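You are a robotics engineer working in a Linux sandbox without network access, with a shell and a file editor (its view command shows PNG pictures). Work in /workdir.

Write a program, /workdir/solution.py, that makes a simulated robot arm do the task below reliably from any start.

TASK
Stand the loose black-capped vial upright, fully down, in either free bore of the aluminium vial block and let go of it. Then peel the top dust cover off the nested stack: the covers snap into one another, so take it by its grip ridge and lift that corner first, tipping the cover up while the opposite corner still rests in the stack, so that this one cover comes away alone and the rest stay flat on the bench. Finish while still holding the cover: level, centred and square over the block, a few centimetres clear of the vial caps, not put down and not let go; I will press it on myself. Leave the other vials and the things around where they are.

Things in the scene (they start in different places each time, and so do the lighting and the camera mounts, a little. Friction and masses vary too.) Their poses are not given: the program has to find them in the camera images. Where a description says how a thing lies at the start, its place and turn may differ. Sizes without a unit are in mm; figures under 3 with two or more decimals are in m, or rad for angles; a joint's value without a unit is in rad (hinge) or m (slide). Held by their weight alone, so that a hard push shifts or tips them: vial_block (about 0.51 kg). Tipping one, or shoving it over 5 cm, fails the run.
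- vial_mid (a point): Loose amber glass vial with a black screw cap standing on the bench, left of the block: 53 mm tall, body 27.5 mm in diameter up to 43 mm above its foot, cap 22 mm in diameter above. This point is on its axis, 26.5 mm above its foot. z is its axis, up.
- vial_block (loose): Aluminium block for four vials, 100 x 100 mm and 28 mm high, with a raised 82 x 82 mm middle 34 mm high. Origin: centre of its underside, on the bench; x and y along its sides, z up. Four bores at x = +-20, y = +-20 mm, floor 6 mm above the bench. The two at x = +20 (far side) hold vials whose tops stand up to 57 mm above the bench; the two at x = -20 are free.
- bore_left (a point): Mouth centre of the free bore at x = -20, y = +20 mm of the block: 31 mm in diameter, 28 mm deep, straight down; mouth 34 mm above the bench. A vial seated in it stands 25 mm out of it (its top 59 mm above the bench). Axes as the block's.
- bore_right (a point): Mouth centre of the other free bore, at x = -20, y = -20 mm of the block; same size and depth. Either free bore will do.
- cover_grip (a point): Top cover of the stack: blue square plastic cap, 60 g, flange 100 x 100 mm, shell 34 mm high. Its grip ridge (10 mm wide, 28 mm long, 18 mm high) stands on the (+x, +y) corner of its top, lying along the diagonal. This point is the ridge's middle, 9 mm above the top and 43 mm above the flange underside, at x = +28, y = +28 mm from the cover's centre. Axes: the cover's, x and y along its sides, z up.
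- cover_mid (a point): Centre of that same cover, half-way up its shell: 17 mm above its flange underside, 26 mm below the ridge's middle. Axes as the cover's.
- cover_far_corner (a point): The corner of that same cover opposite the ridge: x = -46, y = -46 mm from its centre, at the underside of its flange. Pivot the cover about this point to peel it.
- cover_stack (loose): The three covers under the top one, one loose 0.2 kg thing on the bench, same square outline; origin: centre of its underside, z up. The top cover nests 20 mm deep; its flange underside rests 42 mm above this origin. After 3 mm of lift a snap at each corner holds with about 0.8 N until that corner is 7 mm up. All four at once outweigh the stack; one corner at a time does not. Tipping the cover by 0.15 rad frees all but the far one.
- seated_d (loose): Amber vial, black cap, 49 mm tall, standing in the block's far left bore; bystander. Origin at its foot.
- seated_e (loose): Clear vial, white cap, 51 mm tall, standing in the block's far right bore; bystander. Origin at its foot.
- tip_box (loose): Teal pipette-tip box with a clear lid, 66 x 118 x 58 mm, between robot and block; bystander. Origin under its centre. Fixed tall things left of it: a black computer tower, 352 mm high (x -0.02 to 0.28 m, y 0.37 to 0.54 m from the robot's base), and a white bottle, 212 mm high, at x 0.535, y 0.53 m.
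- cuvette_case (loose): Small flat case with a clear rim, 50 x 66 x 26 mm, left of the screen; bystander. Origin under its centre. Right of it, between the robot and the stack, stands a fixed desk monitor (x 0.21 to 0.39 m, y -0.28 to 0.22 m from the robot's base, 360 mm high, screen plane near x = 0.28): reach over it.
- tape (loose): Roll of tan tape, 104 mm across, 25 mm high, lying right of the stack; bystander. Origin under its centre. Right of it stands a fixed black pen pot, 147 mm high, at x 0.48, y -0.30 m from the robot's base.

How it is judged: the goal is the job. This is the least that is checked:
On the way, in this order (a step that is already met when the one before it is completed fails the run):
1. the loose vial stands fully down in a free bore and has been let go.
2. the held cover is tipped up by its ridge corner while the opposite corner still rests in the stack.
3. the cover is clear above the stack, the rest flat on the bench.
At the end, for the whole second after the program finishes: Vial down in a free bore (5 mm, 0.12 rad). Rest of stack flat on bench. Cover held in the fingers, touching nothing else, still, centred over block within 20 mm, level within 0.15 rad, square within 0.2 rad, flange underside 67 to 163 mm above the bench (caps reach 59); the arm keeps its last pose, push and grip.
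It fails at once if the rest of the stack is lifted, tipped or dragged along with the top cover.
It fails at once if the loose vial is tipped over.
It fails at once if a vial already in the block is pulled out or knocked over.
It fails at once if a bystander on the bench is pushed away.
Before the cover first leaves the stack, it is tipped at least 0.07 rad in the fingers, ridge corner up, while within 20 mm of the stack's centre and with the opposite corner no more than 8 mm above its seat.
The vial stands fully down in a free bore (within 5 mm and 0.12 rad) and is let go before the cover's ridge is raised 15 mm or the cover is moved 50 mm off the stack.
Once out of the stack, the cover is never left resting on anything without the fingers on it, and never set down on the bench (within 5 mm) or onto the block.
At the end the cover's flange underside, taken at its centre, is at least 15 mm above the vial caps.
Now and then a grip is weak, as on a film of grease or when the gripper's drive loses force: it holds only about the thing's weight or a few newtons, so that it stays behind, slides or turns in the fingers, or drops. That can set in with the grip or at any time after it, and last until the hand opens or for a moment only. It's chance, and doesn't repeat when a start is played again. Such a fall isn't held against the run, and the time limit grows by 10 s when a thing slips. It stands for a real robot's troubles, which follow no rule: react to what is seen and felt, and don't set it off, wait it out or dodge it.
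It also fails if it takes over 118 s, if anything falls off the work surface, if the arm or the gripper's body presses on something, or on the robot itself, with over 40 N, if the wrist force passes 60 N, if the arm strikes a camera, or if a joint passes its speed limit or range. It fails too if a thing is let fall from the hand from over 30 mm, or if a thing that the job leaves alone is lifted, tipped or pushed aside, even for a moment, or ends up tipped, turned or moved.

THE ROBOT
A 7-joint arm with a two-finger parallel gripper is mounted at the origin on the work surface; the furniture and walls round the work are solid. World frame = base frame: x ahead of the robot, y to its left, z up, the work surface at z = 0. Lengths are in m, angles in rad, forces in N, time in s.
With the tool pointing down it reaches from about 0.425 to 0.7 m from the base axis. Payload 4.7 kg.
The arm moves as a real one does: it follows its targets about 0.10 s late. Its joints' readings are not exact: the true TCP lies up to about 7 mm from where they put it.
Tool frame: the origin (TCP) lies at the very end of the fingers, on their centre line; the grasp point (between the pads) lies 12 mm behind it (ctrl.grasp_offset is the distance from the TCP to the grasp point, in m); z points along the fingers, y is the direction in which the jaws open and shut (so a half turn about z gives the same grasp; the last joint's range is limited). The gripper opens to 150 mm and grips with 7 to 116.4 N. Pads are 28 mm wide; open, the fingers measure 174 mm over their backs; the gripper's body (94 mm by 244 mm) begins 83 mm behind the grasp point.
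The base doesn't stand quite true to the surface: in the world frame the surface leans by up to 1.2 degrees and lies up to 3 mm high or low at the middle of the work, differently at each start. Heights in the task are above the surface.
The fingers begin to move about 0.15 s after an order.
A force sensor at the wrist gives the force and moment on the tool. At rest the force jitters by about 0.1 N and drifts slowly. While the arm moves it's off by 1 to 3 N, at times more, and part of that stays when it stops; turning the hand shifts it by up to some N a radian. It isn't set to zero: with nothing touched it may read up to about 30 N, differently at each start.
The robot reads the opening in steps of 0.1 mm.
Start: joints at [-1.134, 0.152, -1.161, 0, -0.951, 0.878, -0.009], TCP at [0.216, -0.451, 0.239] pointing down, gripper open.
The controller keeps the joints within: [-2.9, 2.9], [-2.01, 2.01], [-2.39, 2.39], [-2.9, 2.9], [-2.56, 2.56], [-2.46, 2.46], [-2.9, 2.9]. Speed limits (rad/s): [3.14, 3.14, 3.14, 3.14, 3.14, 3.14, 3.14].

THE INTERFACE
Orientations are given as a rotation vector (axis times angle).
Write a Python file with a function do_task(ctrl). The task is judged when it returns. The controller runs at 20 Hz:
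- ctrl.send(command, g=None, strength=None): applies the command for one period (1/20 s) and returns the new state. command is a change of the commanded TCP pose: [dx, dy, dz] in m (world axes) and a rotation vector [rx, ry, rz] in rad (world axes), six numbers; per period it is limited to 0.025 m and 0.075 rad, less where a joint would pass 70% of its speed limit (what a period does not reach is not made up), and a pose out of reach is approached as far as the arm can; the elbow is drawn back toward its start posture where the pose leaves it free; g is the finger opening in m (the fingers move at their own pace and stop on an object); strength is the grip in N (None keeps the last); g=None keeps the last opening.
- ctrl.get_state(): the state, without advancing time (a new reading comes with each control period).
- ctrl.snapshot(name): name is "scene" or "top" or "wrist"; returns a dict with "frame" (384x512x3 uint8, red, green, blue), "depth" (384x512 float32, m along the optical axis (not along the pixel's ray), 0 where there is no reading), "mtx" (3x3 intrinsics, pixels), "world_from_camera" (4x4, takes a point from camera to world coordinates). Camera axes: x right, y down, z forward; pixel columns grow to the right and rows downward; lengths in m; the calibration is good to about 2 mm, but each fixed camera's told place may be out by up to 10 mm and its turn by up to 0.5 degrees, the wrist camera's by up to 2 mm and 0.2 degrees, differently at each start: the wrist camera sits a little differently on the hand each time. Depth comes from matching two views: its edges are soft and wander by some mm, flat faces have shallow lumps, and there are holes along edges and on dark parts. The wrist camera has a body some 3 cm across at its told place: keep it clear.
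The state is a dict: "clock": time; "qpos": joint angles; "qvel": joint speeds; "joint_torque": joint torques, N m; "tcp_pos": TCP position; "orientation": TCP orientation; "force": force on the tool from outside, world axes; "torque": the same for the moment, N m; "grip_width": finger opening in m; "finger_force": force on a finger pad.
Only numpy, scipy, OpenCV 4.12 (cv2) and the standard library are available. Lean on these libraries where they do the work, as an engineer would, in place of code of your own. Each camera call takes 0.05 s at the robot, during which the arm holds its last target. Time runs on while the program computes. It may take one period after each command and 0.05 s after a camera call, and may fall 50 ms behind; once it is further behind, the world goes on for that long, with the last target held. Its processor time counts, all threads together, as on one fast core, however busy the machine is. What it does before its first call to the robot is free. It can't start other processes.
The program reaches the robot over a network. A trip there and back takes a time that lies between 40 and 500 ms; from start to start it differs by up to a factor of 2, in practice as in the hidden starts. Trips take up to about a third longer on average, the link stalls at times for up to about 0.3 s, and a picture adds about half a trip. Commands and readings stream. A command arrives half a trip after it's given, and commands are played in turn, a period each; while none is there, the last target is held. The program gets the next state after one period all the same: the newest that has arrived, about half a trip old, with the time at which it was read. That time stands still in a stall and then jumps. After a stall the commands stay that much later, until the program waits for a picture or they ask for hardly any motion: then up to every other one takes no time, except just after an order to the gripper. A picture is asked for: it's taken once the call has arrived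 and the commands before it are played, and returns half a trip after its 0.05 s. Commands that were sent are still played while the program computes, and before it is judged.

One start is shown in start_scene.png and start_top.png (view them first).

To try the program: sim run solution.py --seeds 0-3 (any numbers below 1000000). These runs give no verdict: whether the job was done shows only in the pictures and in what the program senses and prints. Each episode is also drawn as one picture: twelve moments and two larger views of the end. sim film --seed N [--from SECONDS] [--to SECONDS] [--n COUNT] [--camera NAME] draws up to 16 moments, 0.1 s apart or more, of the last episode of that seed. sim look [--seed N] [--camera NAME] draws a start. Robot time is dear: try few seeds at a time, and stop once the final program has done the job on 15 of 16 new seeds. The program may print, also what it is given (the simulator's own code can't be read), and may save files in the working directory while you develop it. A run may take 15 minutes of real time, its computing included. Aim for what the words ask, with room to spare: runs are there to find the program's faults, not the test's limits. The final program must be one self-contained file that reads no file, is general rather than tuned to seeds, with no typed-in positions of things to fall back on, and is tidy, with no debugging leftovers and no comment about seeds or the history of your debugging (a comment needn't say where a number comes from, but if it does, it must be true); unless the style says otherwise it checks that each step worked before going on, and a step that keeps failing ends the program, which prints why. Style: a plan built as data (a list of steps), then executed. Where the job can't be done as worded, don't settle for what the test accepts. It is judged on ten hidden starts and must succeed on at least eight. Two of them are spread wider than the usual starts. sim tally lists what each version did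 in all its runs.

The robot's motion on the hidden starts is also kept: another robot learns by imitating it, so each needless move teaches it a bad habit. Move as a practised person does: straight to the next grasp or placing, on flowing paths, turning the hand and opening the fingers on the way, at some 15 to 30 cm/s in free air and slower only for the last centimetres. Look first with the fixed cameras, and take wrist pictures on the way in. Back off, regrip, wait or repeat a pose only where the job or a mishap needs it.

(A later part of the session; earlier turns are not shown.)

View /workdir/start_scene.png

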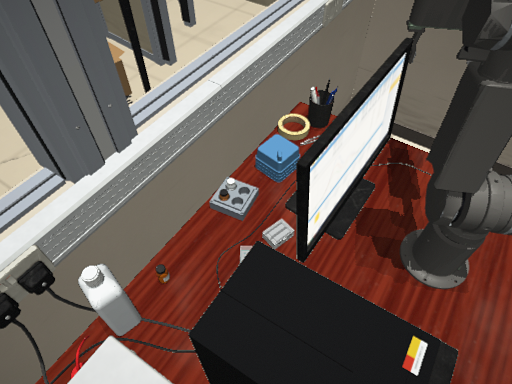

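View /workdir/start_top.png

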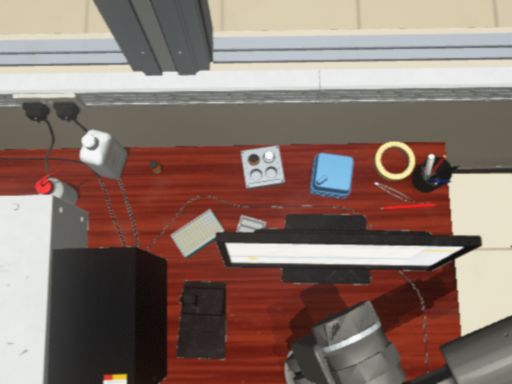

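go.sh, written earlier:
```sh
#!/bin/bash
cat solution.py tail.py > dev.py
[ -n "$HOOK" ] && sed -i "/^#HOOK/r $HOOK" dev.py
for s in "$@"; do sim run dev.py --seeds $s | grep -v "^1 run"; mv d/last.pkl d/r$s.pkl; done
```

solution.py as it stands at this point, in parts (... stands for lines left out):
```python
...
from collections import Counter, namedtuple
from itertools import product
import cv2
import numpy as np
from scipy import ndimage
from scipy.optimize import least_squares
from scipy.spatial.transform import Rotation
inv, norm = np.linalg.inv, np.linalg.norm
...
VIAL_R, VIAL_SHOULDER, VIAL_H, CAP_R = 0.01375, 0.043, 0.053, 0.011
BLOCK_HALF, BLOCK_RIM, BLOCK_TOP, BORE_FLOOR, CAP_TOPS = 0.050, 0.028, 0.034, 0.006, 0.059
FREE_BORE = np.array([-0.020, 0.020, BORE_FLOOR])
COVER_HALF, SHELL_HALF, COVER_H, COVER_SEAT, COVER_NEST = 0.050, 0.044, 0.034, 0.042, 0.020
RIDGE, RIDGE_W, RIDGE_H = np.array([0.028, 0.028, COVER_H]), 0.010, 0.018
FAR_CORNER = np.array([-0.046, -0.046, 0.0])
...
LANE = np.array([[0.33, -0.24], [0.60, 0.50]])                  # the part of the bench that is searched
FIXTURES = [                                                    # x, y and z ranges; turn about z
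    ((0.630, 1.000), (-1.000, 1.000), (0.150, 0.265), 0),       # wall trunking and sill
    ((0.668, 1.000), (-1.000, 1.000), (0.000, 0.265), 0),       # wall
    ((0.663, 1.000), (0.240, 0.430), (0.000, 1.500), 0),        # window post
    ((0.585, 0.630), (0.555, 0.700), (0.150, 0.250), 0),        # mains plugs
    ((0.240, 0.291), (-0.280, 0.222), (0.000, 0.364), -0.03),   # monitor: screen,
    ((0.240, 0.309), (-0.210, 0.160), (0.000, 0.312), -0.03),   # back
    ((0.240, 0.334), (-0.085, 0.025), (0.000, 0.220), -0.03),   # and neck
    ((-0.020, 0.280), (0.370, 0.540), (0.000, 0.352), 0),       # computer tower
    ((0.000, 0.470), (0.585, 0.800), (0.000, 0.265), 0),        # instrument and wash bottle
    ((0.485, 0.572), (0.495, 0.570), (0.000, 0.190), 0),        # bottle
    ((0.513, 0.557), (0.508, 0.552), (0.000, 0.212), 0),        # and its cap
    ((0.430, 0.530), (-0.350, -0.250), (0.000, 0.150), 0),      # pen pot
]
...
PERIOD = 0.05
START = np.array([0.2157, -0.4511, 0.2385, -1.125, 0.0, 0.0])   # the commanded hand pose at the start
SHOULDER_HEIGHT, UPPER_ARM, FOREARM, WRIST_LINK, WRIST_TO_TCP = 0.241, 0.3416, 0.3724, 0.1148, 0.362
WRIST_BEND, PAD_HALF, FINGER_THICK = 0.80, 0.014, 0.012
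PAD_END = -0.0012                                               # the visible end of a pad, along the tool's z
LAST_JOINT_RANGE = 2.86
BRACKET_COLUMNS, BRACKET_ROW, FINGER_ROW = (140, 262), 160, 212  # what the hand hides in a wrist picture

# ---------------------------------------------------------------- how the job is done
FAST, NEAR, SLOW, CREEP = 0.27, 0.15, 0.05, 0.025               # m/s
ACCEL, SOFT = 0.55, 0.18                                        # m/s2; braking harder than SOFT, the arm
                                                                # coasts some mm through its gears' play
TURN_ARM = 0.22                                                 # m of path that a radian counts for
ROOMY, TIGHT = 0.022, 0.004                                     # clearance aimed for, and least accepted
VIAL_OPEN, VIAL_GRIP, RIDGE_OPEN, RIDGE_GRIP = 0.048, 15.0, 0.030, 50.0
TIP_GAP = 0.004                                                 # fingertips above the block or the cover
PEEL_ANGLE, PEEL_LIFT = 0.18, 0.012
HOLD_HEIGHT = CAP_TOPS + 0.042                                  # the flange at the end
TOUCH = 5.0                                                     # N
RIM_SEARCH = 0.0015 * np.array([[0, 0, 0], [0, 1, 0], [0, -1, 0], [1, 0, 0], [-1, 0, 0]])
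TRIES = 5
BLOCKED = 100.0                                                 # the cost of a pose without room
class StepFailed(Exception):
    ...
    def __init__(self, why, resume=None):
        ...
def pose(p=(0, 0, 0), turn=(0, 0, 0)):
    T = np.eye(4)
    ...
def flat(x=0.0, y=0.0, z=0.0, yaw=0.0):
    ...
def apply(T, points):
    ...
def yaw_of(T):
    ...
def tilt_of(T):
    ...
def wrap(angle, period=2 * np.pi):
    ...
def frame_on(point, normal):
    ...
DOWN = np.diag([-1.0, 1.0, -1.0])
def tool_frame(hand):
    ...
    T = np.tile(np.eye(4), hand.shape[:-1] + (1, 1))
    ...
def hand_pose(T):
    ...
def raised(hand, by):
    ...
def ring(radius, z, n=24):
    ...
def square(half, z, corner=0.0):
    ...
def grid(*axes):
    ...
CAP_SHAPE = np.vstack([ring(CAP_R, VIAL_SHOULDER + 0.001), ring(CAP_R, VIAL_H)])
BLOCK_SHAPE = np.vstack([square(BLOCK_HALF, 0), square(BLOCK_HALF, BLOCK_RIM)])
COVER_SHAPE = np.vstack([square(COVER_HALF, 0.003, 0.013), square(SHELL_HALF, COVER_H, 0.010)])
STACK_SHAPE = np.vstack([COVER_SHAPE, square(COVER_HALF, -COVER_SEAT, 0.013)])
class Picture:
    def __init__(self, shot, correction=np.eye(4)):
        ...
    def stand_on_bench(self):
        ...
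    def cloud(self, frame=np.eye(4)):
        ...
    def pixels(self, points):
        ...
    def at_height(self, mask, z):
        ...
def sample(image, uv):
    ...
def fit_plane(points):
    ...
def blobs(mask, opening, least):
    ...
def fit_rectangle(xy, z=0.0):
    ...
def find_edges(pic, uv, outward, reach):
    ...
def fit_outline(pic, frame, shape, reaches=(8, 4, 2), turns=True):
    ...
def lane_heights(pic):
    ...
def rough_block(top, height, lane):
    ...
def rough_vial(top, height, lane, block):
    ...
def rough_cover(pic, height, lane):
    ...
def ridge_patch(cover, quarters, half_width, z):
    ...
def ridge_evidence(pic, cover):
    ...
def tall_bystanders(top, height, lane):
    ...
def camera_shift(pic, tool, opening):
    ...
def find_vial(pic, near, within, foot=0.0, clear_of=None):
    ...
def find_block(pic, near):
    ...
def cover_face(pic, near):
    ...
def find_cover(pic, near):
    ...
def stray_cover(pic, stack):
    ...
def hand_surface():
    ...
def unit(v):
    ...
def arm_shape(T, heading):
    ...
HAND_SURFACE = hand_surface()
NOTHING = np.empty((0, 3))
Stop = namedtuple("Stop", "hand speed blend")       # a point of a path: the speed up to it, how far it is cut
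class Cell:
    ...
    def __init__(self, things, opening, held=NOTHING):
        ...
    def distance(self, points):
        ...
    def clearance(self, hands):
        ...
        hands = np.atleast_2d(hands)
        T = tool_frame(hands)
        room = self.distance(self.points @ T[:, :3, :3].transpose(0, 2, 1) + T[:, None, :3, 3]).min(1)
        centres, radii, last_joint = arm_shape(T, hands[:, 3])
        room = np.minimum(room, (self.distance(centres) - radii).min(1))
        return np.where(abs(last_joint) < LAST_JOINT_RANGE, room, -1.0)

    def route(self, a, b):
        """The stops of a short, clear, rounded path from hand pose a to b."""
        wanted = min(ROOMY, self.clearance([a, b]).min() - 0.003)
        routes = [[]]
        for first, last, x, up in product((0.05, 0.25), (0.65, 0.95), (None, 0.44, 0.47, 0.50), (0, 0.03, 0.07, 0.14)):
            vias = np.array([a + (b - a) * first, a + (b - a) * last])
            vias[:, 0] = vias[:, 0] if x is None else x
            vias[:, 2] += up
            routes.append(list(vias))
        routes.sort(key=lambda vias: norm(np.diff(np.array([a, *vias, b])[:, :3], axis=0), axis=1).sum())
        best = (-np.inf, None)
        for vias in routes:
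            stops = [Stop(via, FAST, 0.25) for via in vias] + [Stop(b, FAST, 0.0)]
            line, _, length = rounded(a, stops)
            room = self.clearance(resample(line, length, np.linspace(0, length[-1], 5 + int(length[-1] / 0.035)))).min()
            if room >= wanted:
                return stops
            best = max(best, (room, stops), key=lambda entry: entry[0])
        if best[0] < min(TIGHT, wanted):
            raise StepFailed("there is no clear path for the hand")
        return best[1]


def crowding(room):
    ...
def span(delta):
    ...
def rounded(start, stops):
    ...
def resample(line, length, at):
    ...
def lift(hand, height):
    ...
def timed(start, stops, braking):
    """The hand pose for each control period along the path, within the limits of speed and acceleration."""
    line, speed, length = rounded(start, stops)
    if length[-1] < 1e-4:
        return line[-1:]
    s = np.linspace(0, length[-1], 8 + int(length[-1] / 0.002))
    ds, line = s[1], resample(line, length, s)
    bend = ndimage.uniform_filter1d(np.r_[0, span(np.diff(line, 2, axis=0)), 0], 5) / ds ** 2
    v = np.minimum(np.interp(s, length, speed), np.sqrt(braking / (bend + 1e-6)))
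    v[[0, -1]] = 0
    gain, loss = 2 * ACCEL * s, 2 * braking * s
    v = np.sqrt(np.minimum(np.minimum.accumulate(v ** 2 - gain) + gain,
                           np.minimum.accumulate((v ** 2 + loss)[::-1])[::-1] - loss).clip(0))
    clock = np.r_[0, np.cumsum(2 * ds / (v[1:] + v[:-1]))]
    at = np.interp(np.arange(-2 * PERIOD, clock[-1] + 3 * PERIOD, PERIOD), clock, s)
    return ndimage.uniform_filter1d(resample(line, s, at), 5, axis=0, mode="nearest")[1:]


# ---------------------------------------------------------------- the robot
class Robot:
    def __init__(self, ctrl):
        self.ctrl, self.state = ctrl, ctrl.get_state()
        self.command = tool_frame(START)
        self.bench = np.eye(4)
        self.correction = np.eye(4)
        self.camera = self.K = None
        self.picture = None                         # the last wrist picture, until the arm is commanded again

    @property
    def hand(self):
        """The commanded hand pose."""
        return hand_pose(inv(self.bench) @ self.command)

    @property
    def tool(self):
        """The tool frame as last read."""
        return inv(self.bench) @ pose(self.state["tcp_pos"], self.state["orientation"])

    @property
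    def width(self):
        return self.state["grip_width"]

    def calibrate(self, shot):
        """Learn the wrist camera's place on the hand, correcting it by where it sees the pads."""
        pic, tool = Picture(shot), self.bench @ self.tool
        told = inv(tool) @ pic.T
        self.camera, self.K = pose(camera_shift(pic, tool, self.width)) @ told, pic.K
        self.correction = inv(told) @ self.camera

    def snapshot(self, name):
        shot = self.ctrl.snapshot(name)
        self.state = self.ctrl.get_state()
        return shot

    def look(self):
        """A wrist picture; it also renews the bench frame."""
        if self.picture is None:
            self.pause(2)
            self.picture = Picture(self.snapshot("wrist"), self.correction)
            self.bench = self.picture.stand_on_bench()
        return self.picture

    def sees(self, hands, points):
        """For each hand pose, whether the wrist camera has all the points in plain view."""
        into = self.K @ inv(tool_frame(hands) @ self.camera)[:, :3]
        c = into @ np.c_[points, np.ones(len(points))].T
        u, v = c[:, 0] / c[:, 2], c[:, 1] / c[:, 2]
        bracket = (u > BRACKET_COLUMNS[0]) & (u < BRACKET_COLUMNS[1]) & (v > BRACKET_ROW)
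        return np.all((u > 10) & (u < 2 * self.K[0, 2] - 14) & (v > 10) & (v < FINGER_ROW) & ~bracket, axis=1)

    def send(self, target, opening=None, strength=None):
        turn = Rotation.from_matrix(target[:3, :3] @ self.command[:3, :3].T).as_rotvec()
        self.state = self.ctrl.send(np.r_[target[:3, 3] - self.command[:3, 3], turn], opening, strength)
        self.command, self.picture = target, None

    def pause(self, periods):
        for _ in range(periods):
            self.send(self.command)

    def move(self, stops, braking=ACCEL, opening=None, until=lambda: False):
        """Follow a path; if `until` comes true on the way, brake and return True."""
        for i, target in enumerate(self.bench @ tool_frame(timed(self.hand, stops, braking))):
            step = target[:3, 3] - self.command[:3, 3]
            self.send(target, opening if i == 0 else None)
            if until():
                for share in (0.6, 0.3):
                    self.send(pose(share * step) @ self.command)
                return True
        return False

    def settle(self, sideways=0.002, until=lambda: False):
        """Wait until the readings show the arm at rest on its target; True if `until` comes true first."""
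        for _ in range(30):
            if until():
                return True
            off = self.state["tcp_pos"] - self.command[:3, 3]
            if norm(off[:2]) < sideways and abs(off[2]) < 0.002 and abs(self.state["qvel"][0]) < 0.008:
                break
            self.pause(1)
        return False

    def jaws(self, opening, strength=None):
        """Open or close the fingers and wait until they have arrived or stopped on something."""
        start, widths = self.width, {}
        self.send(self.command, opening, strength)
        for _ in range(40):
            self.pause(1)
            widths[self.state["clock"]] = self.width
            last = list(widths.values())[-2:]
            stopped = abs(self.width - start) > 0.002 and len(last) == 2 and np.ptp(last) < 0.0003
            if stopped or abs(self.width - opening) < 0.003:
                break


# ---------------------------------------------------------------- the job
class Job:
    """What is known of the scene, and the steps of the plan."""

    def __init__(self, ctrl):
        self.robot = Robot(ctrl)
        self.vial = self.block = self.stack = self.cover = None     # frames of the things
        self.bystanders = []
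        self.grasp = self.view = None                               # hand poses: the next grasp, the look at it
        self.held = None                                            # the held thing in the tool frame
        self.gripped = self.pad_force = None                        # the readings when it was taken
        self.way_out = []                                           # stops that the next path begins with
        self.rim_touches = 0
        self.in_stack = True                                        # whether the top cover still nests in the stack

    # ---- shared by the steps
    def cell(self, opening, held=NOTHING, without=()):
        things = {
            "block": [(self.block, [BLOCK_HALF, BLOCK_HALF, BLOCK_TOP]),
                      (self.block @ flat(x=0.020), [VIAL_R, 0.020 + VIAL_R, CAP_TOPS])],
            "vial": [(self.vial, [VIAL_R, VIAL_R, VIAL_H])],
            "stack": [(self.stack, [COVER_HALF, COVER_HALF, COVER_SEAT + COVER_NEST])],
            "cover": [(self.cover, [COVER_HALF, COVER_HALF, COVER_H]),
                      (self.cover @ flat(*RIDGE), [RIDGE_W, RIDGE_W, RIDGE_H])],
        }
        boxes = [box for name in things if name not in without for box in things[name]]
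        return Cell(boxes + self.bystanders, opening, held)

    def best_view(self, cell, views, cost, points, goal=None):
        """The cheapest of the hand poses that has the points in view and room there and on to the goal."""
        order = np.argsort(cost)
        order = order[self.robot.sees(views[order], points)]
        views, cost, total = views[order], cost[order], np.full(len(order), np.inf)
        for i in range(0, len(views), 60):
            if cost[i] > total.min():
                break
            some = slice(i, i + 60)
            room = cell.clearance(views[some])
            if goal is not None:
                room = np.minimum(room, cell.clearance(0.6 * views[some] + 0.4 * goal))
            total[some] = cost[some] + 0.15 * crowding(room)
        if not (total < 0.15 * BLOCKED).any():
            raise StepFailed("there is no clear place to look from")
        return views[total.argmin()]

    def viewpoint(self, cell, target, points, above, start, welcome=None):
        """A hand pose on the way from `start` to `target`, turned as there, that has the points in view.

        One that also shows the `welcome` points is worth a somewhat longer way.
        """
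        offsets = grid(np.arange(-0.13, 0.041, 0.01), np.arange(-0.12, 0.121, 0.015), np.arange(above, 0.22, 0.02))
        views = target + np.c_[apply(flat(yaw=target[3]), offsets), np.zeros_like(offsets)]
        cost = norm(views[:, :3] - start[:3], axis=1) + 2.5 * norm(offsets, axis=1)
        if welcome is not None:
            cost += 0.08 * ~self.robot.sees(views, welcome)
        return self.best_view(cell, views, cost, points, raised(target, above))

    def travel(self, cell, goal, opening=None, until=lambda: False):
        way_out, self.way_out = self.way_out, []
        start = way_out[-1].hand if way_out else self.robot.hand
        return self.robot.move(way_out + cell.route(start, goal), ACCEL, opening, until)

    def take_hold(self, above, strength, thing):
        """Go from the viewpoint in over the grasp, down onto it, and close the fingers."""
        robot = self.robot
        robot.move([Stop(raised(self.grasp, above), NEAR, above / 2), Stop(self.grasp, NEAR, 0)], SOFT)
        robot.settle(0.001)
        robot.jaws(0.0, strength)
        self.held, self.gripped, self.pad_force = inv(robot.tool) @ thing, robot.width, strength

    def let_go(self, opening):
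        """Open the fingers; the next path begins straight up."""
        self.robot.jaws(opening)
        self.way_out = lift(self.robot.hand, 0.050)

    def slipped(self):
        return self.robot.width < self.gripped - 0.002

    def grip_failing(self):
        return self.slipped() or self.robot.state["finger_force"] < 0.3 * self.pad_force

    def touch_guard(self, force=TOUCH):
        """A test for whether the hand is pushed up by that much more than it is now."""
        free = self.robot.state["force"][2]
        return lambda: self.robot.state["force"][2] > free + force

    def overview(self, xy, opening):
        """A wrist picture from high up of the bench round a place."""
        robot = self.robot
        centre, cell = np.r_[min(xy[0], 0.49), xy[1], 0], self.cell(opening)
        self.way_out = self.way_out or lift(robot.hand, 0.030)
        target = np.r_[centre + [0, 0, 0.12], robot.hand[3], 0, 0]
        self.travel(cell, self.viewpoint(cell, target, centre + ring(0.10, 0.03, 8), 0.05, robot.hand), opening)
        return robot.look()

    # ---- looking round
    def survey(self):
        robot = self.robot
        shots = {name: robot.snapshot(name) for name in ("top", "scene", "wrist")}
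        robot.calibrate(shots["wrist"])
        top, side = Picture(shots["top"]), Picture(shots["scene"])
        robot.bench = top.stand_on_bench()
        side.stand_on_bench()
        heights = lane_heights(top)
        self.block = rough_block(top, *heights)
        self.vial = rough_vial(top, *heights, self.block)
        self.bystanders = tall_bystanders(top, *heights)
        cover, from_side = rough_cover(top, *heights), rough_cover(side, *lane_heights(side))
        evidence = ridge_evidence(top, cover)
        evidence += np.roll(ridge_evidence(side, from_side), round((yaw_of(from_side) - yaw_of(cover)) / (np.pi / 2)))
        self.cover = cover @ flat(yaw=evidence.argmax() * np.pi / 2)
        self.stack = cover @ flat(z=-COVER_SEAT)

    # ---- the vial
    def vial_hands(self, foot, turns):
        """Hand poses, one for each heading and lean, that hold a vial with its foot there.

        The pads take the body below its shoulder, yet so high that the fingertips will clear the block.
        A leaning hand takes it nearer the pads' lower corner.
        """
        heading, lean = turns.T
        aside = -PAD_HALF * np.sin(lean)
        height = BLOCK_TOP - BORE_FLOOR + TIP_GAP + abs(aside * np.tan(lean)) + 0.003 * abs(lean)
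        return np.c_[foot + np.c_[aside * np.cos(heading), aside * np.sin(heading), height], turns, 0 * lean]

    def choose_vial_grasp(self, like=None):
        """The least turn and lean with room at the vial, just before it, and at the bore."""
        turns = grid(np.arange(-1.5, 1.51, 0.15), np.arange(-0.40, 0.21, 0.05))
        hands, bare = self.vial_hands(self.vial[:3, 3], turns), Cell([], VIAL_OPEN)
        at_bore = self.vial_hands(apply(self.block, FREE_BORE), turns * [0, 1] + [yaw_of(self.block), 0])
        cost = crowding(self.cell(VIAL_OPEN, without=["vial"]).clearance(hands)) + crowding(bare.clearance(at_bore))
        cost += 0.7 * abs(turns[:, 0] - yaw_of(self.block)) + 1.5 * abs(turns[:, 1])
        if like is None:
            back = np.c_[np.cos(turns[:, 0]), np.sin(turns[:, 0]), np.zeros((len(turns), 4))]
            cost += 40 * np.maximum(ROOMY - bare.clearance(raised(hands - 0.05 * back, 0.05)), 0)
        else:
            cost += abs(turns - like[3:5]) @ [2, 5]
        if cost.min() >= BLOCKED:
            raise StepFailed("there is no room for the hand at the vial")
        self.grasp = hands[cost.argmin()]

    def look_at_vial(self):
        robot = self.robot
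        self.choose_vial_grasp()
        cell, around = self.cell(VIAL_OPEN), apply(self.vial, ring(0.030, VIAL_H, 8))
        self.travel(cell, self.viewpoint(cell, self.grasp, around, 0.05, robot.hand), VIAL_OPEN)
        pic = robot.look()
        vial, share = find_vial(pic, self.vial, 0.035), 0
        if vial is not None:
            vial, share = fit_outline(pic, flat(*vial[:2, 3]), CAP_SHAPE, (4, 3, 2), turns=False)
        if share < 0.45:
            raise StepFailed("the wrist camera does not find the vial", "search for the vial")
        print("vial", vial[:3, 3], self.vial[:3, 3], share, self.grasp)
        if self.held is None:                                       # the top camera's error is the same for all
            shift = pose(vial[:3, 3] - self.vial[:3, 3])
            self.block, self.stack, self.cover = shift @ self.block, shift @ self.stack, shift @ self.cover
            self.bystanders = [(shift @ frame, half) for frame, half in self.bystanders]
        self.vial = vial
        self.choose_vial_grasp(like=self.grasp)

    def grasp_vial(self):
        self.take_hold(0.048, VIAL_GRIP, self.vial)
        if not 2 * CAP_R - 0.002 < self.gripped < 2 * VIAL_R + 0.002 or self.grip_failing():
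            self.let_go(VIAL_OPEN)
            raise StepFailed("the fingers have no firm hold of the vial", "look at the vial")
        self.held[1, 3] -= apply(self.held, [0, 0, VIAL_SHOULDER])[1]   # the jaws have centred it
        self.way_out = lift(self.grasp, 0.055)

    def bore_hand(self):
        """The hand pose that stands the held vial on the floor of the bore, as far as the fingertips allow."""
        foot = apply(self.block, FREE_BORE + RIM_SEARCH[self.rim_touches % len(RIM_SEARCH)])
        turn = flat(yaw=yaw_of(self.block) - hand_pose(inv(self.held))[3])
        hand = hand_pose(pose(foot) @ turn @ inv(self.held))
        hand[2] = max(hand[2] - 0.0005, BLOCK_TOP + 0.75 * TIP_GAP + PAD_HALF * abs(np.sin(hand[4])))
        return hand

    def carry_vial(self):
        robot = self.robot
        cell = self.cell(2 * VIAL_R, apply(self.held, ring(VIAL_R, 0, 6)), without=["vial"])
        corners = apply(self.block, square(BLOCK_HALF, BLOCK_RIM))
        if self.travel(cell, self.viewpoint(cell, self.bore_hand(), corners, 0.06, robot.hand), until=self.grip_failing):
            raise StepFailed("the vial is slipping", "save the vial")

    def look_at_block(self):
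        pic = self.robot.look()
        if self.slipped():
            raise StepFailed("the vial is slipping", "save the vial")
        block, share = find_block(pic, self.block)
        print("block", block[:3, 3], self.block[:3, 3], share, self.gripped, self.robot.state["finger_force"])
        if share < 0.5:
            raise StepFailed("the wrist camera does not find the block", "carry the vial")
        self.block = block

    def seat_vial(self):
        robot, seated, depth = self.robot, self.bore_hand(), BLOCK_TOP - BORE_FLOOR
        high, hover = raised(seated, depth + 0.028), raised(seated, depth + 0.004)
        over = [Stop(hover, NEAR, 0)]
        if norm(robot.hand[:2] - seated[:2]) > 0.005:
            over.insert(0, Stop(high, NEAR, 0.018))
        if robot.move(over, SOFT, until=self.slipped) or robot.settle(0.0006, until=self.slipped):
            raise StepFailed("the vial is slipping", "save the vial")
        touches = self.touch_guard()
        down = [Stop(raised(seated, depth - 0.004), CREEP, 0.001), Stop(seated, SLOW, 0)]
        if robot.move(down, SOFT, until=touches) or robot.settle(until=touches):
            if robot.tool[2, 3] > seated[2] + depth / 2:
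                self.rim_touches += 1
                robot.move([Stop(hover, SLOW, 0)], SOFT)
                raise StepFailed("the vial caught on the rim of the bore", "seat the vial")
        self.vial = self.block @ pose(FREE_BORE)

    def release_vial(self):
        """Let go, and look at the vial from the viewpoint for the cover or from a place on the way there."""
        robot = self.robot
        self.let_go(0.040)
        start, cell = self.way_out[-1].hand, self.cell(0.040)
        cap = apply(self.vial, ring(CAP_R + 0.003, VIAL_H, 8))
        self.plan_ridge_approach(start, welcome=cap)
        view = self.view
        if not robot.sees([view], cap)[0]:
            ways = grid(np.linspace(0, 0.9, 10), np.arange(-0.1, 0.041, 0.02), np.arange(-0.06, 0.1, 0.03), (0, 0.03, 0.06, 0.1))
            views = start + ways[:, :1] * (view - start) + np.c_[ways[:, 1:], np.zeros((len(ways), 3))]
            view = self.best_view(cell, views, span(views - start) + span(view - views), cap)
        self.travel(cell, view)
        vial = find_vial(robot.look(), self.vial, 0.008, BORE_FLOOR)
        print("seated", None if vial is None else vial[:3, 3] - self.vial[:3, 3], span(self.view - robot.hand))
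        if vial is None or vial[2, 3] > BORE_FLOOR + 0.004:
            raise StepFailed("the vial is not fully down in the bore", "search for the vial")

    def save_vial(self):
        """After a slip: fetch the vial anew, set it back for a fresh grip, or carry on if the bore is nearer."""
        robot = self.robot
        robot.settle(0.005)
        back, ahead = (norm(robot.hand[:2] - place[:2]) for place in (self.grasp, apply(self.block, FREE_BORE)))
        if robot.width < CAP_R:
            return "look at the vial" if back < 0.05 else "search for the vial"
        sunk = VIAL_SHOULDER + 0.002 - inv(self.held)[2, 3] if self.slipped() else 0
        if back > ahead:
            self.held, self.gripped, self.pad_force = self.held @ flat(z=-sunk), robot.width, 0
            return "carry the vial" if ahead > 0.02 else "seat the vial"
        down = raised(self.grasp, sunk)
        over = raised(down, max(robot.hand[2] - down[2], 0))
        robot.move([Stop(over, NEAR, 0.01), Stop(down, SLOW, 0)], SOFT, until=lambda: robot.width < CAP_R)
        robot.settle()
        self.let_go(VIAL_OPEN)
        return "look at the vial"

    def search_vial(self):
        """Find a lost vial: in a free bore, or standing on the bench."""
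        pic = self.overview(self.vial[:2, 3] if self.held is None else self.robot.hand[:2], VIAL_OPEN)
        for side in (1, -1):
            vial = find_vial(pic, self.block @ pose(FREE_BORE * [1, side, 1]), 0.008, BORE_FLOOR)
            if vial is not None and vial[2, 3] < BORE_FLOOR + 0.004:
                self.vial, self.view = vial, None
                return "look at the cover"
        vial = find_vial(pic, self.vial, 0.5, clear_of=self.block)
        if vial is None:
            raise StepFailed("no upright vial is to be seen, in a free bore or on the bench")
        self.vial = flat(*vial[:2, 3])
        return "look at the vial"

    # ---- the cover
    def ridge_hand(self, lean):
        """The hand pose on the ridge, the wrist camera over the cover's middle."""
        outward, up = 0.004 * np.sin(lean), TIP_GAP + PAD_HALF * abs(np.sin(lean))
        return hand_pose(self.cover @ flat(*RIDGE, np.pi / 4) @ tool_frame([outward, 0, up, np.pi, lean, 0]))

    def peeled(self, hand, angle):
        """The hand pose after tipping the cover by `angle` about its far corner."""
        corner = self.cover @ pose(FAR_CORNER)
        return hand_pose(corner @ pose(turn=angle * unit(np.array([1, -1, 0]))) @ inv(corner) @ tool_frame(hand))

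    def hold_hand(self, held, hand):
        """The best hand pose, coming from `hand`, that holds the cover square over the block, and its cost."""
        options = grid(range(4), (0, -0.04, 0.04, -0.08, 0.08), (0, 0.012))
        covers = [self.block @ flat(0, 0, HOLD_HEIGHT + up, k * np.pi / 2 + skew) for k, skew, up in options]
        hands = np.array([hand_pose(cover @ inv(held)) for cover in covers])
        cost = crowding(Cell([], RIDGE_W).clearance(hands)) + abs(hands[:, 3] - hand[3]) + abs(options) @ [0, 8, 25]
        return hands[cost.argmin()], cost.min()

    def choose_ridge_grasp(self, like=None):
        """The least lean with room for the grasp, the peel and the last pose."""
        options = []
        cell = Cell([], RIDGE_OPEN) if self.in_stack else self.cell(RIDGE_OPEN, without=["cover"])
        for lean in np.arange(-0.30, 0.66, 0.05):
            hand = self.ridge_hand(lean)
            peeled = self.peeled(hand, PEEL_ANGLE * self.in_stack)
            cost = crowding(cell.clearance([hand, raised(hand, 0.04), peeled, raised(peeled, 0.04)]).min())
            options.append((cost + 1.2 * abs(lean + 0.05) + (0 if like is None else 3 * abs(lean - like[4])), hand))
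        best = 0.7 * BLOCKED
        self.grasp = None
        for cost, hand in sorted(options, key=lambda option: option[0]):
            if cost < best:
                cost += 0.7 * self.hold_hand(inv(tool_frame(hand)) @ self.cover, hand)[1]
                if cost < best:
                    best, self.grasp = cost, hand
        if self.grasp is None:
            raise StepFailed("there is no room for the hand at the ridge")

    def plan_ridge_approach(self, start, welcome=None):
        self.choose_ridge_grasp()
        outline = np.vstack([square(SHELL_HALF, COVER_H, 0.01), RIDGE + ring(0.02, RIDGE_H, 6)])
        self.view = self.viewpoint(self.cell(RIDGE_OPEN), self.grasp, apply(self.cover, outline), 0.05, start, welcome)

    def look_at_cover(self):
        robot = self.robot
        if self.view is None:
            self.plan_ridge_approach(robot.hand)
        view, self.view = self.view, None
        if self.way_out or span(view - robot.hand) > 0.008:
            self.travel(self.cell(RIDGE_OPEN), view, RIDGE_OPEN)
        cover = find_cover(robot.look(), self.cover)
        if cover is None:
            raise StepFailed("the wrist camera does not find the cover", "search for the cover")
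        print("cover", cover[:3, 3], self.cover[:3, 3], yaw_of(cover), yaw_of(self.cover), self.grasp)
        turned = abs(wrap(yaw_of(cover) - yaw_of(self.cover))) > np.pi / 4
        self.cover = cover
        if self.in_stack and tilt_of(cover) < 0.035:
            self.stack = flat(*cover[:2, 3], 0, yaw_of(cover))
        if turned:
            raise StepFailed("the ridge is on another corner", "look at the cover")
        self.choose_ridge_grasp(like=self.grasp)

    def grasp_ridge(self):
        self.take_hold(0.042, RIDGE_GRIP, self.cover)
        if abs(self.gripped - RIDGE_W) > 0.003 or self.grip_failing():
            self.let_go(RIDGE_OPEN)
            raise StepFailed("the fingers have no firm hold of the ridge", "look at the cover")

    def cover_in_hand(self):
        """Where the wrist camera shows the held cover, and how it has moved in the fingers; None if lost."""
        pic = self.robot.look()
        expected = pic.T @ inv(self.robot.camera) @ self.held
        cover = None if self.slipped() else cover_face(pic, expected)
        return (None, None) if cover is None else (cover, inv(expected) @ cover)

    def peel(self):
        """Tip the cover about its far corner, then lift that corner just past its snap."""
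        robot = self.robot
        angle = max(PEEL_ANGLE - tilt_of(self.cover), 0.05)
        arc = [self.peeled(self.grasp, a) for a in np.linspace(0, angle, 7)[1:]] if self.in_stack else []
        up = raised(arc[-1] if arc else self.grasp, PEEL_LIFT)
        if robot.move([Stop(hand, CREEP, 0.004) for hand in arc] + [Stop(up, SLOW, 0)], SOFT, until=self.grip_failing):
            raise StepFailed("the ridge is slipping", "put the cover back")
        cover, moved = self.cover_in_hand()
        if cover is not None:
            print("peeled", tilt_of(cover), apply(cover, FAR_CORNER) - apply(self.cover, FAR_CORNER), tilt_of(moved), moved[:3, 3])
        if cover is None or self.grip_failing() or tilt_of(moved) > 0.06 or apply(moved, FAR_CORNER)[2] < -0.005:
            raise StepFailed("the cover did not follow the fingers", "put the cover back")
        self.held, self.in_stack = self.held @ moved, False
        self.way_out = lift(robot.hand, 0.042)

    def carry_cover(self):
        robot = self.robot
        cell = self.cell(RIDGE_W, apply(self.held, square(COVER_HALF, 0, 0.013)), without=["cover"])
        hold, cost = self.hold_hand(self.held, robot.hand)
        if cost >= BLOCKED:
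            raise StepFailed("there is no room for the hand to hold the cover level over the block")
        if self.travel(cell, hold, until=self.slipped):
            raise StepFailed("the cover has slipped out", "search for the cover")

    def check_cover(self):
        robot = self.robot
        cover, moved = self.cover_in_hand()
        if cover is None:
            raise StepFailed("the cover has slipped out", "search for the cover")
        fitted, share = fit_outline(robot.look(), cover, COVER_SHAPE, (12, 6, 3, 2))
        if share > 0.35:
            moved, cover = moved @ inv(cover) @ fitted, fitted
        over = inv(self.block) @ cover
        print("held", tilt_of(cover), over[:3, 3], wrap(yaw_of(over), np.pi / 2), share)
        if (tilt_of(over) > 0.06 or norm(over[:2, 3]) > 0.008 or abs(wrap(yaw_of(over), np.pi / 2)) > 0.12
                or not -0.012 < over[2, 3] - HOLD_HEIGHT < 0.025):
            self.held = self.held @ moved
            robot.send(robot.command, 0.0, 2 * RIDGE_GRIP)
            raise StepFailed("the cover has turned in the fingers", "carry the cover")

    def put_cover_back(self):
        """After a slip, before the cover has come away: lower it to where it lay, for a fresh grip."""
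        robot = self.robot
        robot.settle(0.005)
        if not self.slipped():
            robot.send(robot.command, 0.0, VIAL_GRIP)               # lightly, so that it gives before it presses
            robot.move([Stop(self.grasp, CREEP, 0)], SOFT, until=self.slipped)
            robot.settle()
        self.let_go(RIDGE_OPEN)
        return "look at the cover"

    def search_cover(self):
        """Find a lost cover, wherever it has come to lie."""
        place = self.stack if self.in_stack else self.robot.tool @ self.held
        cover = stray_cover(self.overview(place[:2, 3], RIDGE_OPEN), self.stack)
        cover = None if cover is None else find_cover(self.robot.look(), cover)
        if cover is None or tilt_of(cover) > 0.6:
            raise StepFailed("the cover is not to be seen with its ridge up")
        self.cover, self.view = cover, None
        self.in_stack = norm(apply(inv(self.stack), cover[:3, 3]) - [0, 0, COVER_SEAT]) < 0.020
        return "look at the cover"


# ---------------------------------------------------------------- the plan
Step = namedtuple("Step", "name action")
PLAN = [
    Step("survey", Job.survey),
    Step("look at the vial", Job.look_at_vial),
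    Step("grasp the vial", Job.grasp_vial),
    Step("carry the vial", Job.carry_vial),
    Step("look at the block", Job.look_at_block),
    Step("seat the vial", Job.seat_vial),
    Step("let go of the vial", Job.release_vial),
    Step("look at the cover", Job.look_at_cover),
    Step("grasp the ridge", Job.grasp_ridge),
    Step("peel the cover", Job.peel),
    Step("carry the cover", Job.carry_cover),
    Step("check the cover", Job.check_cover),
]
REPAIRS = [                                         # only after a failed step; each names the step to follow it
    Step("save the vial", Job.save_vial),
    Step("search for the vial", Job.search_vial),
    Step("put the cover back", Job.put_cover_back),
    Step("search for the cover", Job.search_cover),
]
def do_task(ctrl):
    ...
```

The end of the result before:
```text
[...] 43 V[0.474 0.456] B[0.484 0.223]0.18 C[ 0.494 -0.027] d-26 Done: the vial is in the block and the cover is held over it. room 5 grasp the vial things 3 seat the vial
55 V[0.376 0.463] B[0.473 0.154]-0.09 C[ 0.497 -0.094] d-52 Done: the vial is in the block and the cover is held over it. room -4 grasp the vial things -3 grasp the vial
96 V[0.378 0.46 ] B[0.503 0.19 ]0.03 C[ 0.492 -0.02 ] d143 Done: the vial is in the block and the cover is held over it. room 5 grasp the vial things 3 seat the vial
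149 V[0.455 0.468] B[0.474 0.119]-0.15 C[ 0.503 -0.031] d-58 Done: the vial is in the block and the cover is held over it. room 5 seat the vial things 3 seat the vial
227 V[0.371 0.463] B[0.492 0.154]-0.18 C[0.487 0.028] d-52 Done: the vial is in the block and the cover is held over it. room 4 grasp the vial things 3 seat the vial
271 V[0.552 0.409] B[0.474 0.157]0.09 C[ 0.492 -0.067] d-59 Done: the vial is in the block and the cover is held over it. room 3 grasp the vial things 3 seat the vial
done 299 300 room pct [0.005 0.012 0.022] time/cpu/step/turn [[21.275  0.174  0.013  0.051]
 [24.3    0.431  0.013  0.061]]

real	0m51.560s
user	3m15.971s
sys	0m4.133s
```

```bash
cd /workdir; python3 - <<'E'
s=open('solution.py').read()
def rep(a,b):
    global s
    assert s.count(a)==1,a
    s=s.replace(a,b)
rep("def route(self, a, b):","def route(self, a, b, margin=ROOMY):")
rep("wanted = min(ROOMY, self.clearance","wanted = min(margin, self.clearance")
rep("0.022, 0.004 ","0.022, 0.003 ")
rep("""        robot.move([Stop(raised(self.grasp, above), NEAR, above / 2), Stop(self.grasp, NEAR, 0)], SOFT)
""","""        over = raised(self.grasp, above)
        detour = Cell([], robot.width).route(robot.hand, over, ROOMY / 3)[:-1]
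        robot.move(detour + [Stop(over, NEAR, above / 2), Stop(self.grasp, NEAR, 0)], SOFT)
""")
rep("""        cost = crowding(self.cell(VIAL_OPEN, without=["vial"]).clearance(hands)) + crowding(bare.clearance(at_bore))
""","""        room = np.minimum(self.cell(VIAL_OPEN, without=["vial"]).clearance(hands), bare.clearance(raised(hands, 0.05)))
        cost = crowding(room) + crowding(bare.clearance(at_bore))
""")
rep("""            cost += abs(turns - like[3:5]) @ [2, 5]
        if cost.min() >= BLOCKED:
            raise StepFailed("there is no room for the hand at the vial")
""","""            cost += abs(turns - like[3:5]) @ [2, 5]
            if cost.min() >= BLOCKED:
                raise StepFailed("there is no room for the hand at the vial")
""")
rep('''"""The least turn and lean with room at the vial, just before it, and at the bore."""''','''"""The least turn and lean with room at the vial and at the bore.

        The first, rough choice also wants room to look from; the exact one stays close to it (`like`).
        """''')
rep("""        best = 0.7 * BLOCKED
        self.grasp = None
""","""        best = np.inf
""")
rep("""        if self.grasp is None:
            raise""","""        if like is not None and best >= 0.7 * BLOCKED:
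            raise""")
open('solution.py','w').write(s)
E
export OMP_NUM_THREADS=1 OPENBLAS_NUM_THREADS=1; python3 fuzz.py 0 400
cat > h1.py <<'E'
def _hook(s,cmd,g,strength):
    # vial stays behind; later the first seating is 3 mm off; later the cover is lost in the peel
    d=s.__dict__.setdefault('done',set())
    if s.step=='carry the vial' and 'a' not in d:
        if s.n==1: g=0.031
        if s.n==13: g=0.0;d.add('a')
    if s.step=='seat the vial' and 'b' not in d:
        if s.n<=10: cmd=np.array(cmd)+[0,-0.0003,0,0,0,0]
        else: d.add('b')
    if s.step=='look at the cover' and 'b2' not in d:
        cmd=np.array(cmd)+[0,0.003,0,0,0,0];d.add('b2')
    if s.step=='peel the cover' and 'c' not in d:
        if s.n==1: g=0.014
        if s.n==40: g=0.0;d.add('c')
    return cmd,g,strength
E
cat > h2.py <<'E'
def _hook(s,cmd,g,strength):
    # cover dropped on the way
    d=s.__dict__.setdefault('done',set())
    if s.step=='carry the cover' and 'c' not in d:
        if s.n==22: g=0.02
        if s.n==28: g=0.0;d.add('c')
    return cmd,g,strength
E
cat > h3.py <<'E'
def _hook(s,cmd,g,strength):
    # vial dropped on the way
    d=s.__dict__.setdefault('done',set())
    if s.step=='carry the vial' and 'c' not in d:
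        if s.n==17: g=0.034
        if s.n==22: g=0.0;d.add('c')
    return cmd,g,strength
E
HOOK=h1.py ./go.sh 23; HOOK=h2.py ./go.sh 7;  HOOK=h3.py ./go.sh 10
```

```text
5 V[0.533 0.431] B[0.472 0.23 ]0.08 C[ 0.481 -0.035] d66 Done: the vial is in the block and the cover is held over it. room 6 carry the vial things 3 seat the vial
20 V[0.379 0.467] B[0.483 0.149]-0.20 C[ 0.494 -0.039] d-64 Done: the vial is in the block and the cover is held over it. room -2 grasp the vial things -2 grasp the vial
25 V[0.551 0.417] B[0.477 0.08 ]-0.15 C[ 0.487 -0.1  ] d212 Done: the vial is in the block and the cover is held over it. room 6 grasp the vial things 3 seat the vial
43 V[0.474 0.456] B[0.484 0.223]0.18 C[ 0.494 -0.027] d-26 Done: the vial is in the block and the cover is held over it. room 5 grasp the vial things 3 seat the vial
55 V[0.376 0.463] B[0.473 0.154]-0.09 C[ 0.497 -0.094] d-52 Done: the vial is in the block and the cover is held over it. room -1 grasp the vial things 3 seat the vial
127 V[0.545 0.424] B[0.473 0.111]-0.11 C[ 0.511 -0.053] d-131 Done: the vial is in the block and the cover is held over it. room 4 grasp the vial things 3 seat the vial
149 V[0.455 0.468] B[0.474 0.119]-0.15 C[ 0.503 -0.031] d-58 Done: the vial is in the block and the cover is held over it. room 5 seat the vial things 3 seat the vial
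227 V[0.371 0.463] B[0.492 0.154]-0.18 C[0.487 0.028] d-52 Done: the vial is in the block and the cover is held over it. room 4 look at the vial things 3 seat the vial
327 V[0.487 0.45 ] B[0.493 0.221]0.19 C[0.503 0.032] d-120 Done: the vial is in the block and the cover is held over it. room 6 grasp the vial things 3 seat the vial
381 V[0.445 0.464] B[0.506 0.222]0.21 C[0.497 0.026] d37 Done: the vial is in the block and the cover is held over it. room 4 carry the vial things 3 seat the vial
done 400 400 room pct [0.006 0.012 0.022] time/cpu/step/turn [[21.425  0.289  0.013  0.051]
 [24.5    0.582  0.013  0.061]]
seed 23: ran (41.85 s, 0.57 s of it while the program computed)
  peaks (forces smoothed over 0.04 s; joint_speed as a share of its limit): {'wrist_N': 7.09, 'joint_speed': 0.17}
  printed:
    vial [0.5433 0.4196 0.    ] [0.55   0.4083 0.    ] 1.0 [ 0.5535  0.4115  0.0348  0.75   -0.35   -0.    ]
    'carry the vial': the vial is slipping; going on with 'save the vial'.
    vial [0.5425 0.4191 0.    ] [0.5433 0.4196 0.    ] 1.0 [ 0.5468  0.4229  0.0348  0.75   -0.35   -0.    ]
    'carry the vial': the vial is slipping; going on with 'save the vial'.
    vial [0.5429 0.4192 0.    ] [0.5425 0.4191 0.    ] 1.0 [ 0.5456  0.4219  0.0342  0.75   -0.3    -0.    ]
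    'carry the vial': the vial is slipping; going on with 'save the vial'.
    vial [0.5429 0.4192 0.    ] [0.5429 0.4192 0.    ] 0.99375 [ 0.5459  0.422   0.0342  0.75   -0.3    -0.    ]
    'carry the vial': the vial is slipping; going on with 'save the vial'.
    vial [0.5428 0.4192 0.    ] [0.5429 0.4192 0.    ] 1.0 [ 0.5459  0.422   0.0342  0.75   -0.3    -0.    ]
    Stopped at 'carry the vial': the vial is slipping.
    0.9 5.9 9.1 9.6 11.7 13.7 16.6 17.2 19.5 21.3 23.9 24.5 26.9 28.6 31.2 31.8 34.2 36.0 38.7 39.2
seed 23 drawn, picture: /workdir/pics/film_44_23.png
seed 7: ran (42.14 s, 0.66 s of it while the program computed)
  peaks (forces smoothed over 0.04 s; joint_speed as a share of its limit): {'wrist_N': 14.44, 'joint_speed': 0.34}
  printed:
    vial [0.4806 0.4069 0.    ] [0.4874 0.4032 0.    ] 1.0 [ 0.4874  0.4032  0.032   0.6    -0.     -0.    ]
    block [0.5066 0.2079 0.    ] [0.508  0.2084 0.    ] 0.9875 0.025154999999999997 14.999070911667332
    seated [ 0.0012 -0.0026 -0.0005] 0.15464572773085666
    cover [ 0.5002 -0.0828  0.0417] [ 0.4992 -0.082   0.042 ] 3.098324582245977 3.0987837227636366 [ 0.4702 -0.1087  0.0807  0.7426 -0.05   -0.    ]
    peeled 0.1820415979651113 [-0.0001  0.0016  0.0096] 0.0033605054477644732 [ 0.0001  0.0001 -0.0003]
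    'carry the cover': the cover has slipped out; going on with 'search for the cover'.
    cover [ 0.5067  0.0779 -0.0002] [ 0.5052  0.0777 -0.0001] 3.024818808599718 3.0254036144581007 [ 0.4744  0.0532  0.0387  0.6692 -0.0486  0.001 ]
    peeled 0.003146986002454885 [-0.0011  0.0005  0.0106] 0.0024933358441573883 [ 0.0001  0.     -0.0003]
    held 0.0018939056695860322 [-0.0005 -0.0005  0.102 ] 0.00046293090094362555 0.7
    Done: the vial is in the block and the cover is held over it.
    1.3 6.6 9.5 11.4 12.2 15.7 18.8 20.8 23.5 26.5 28.6 30.6 32.8 35.6 36.9 38.4 39.2
seed 7 drawn, picture: /workdir/pics/film_45_7.png
seed 10: ran (15.44 s, 0.53 s of it while the program computed)
  peaks (forces smoothed over 0.04 s; joint_speed as a share of its limit): {'wrist_N': 10.78, 'joint_speed': 0.18}
  printed:
    vial [0.4675 0.4072 0.    ] [0.4705 0.4077 0.    ] 1.0 [ 0.4705  0.4077  0.032   0.45   -0.     -0.    ]
    'carry the vial': the vial is slipping; going on with 'save the vial'.
    Stopped at 'search for the vial': no upright vial is to be seen, in a free bore or on the bench.
    0.9 6.2 8.9 10.2 11.0 13.0
seed 10 drawn, picture: /workdir/pics/film_46_10.png
```

View /workdir/pics/film_46_10.png

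View /workdir/pics/film_45_7.png

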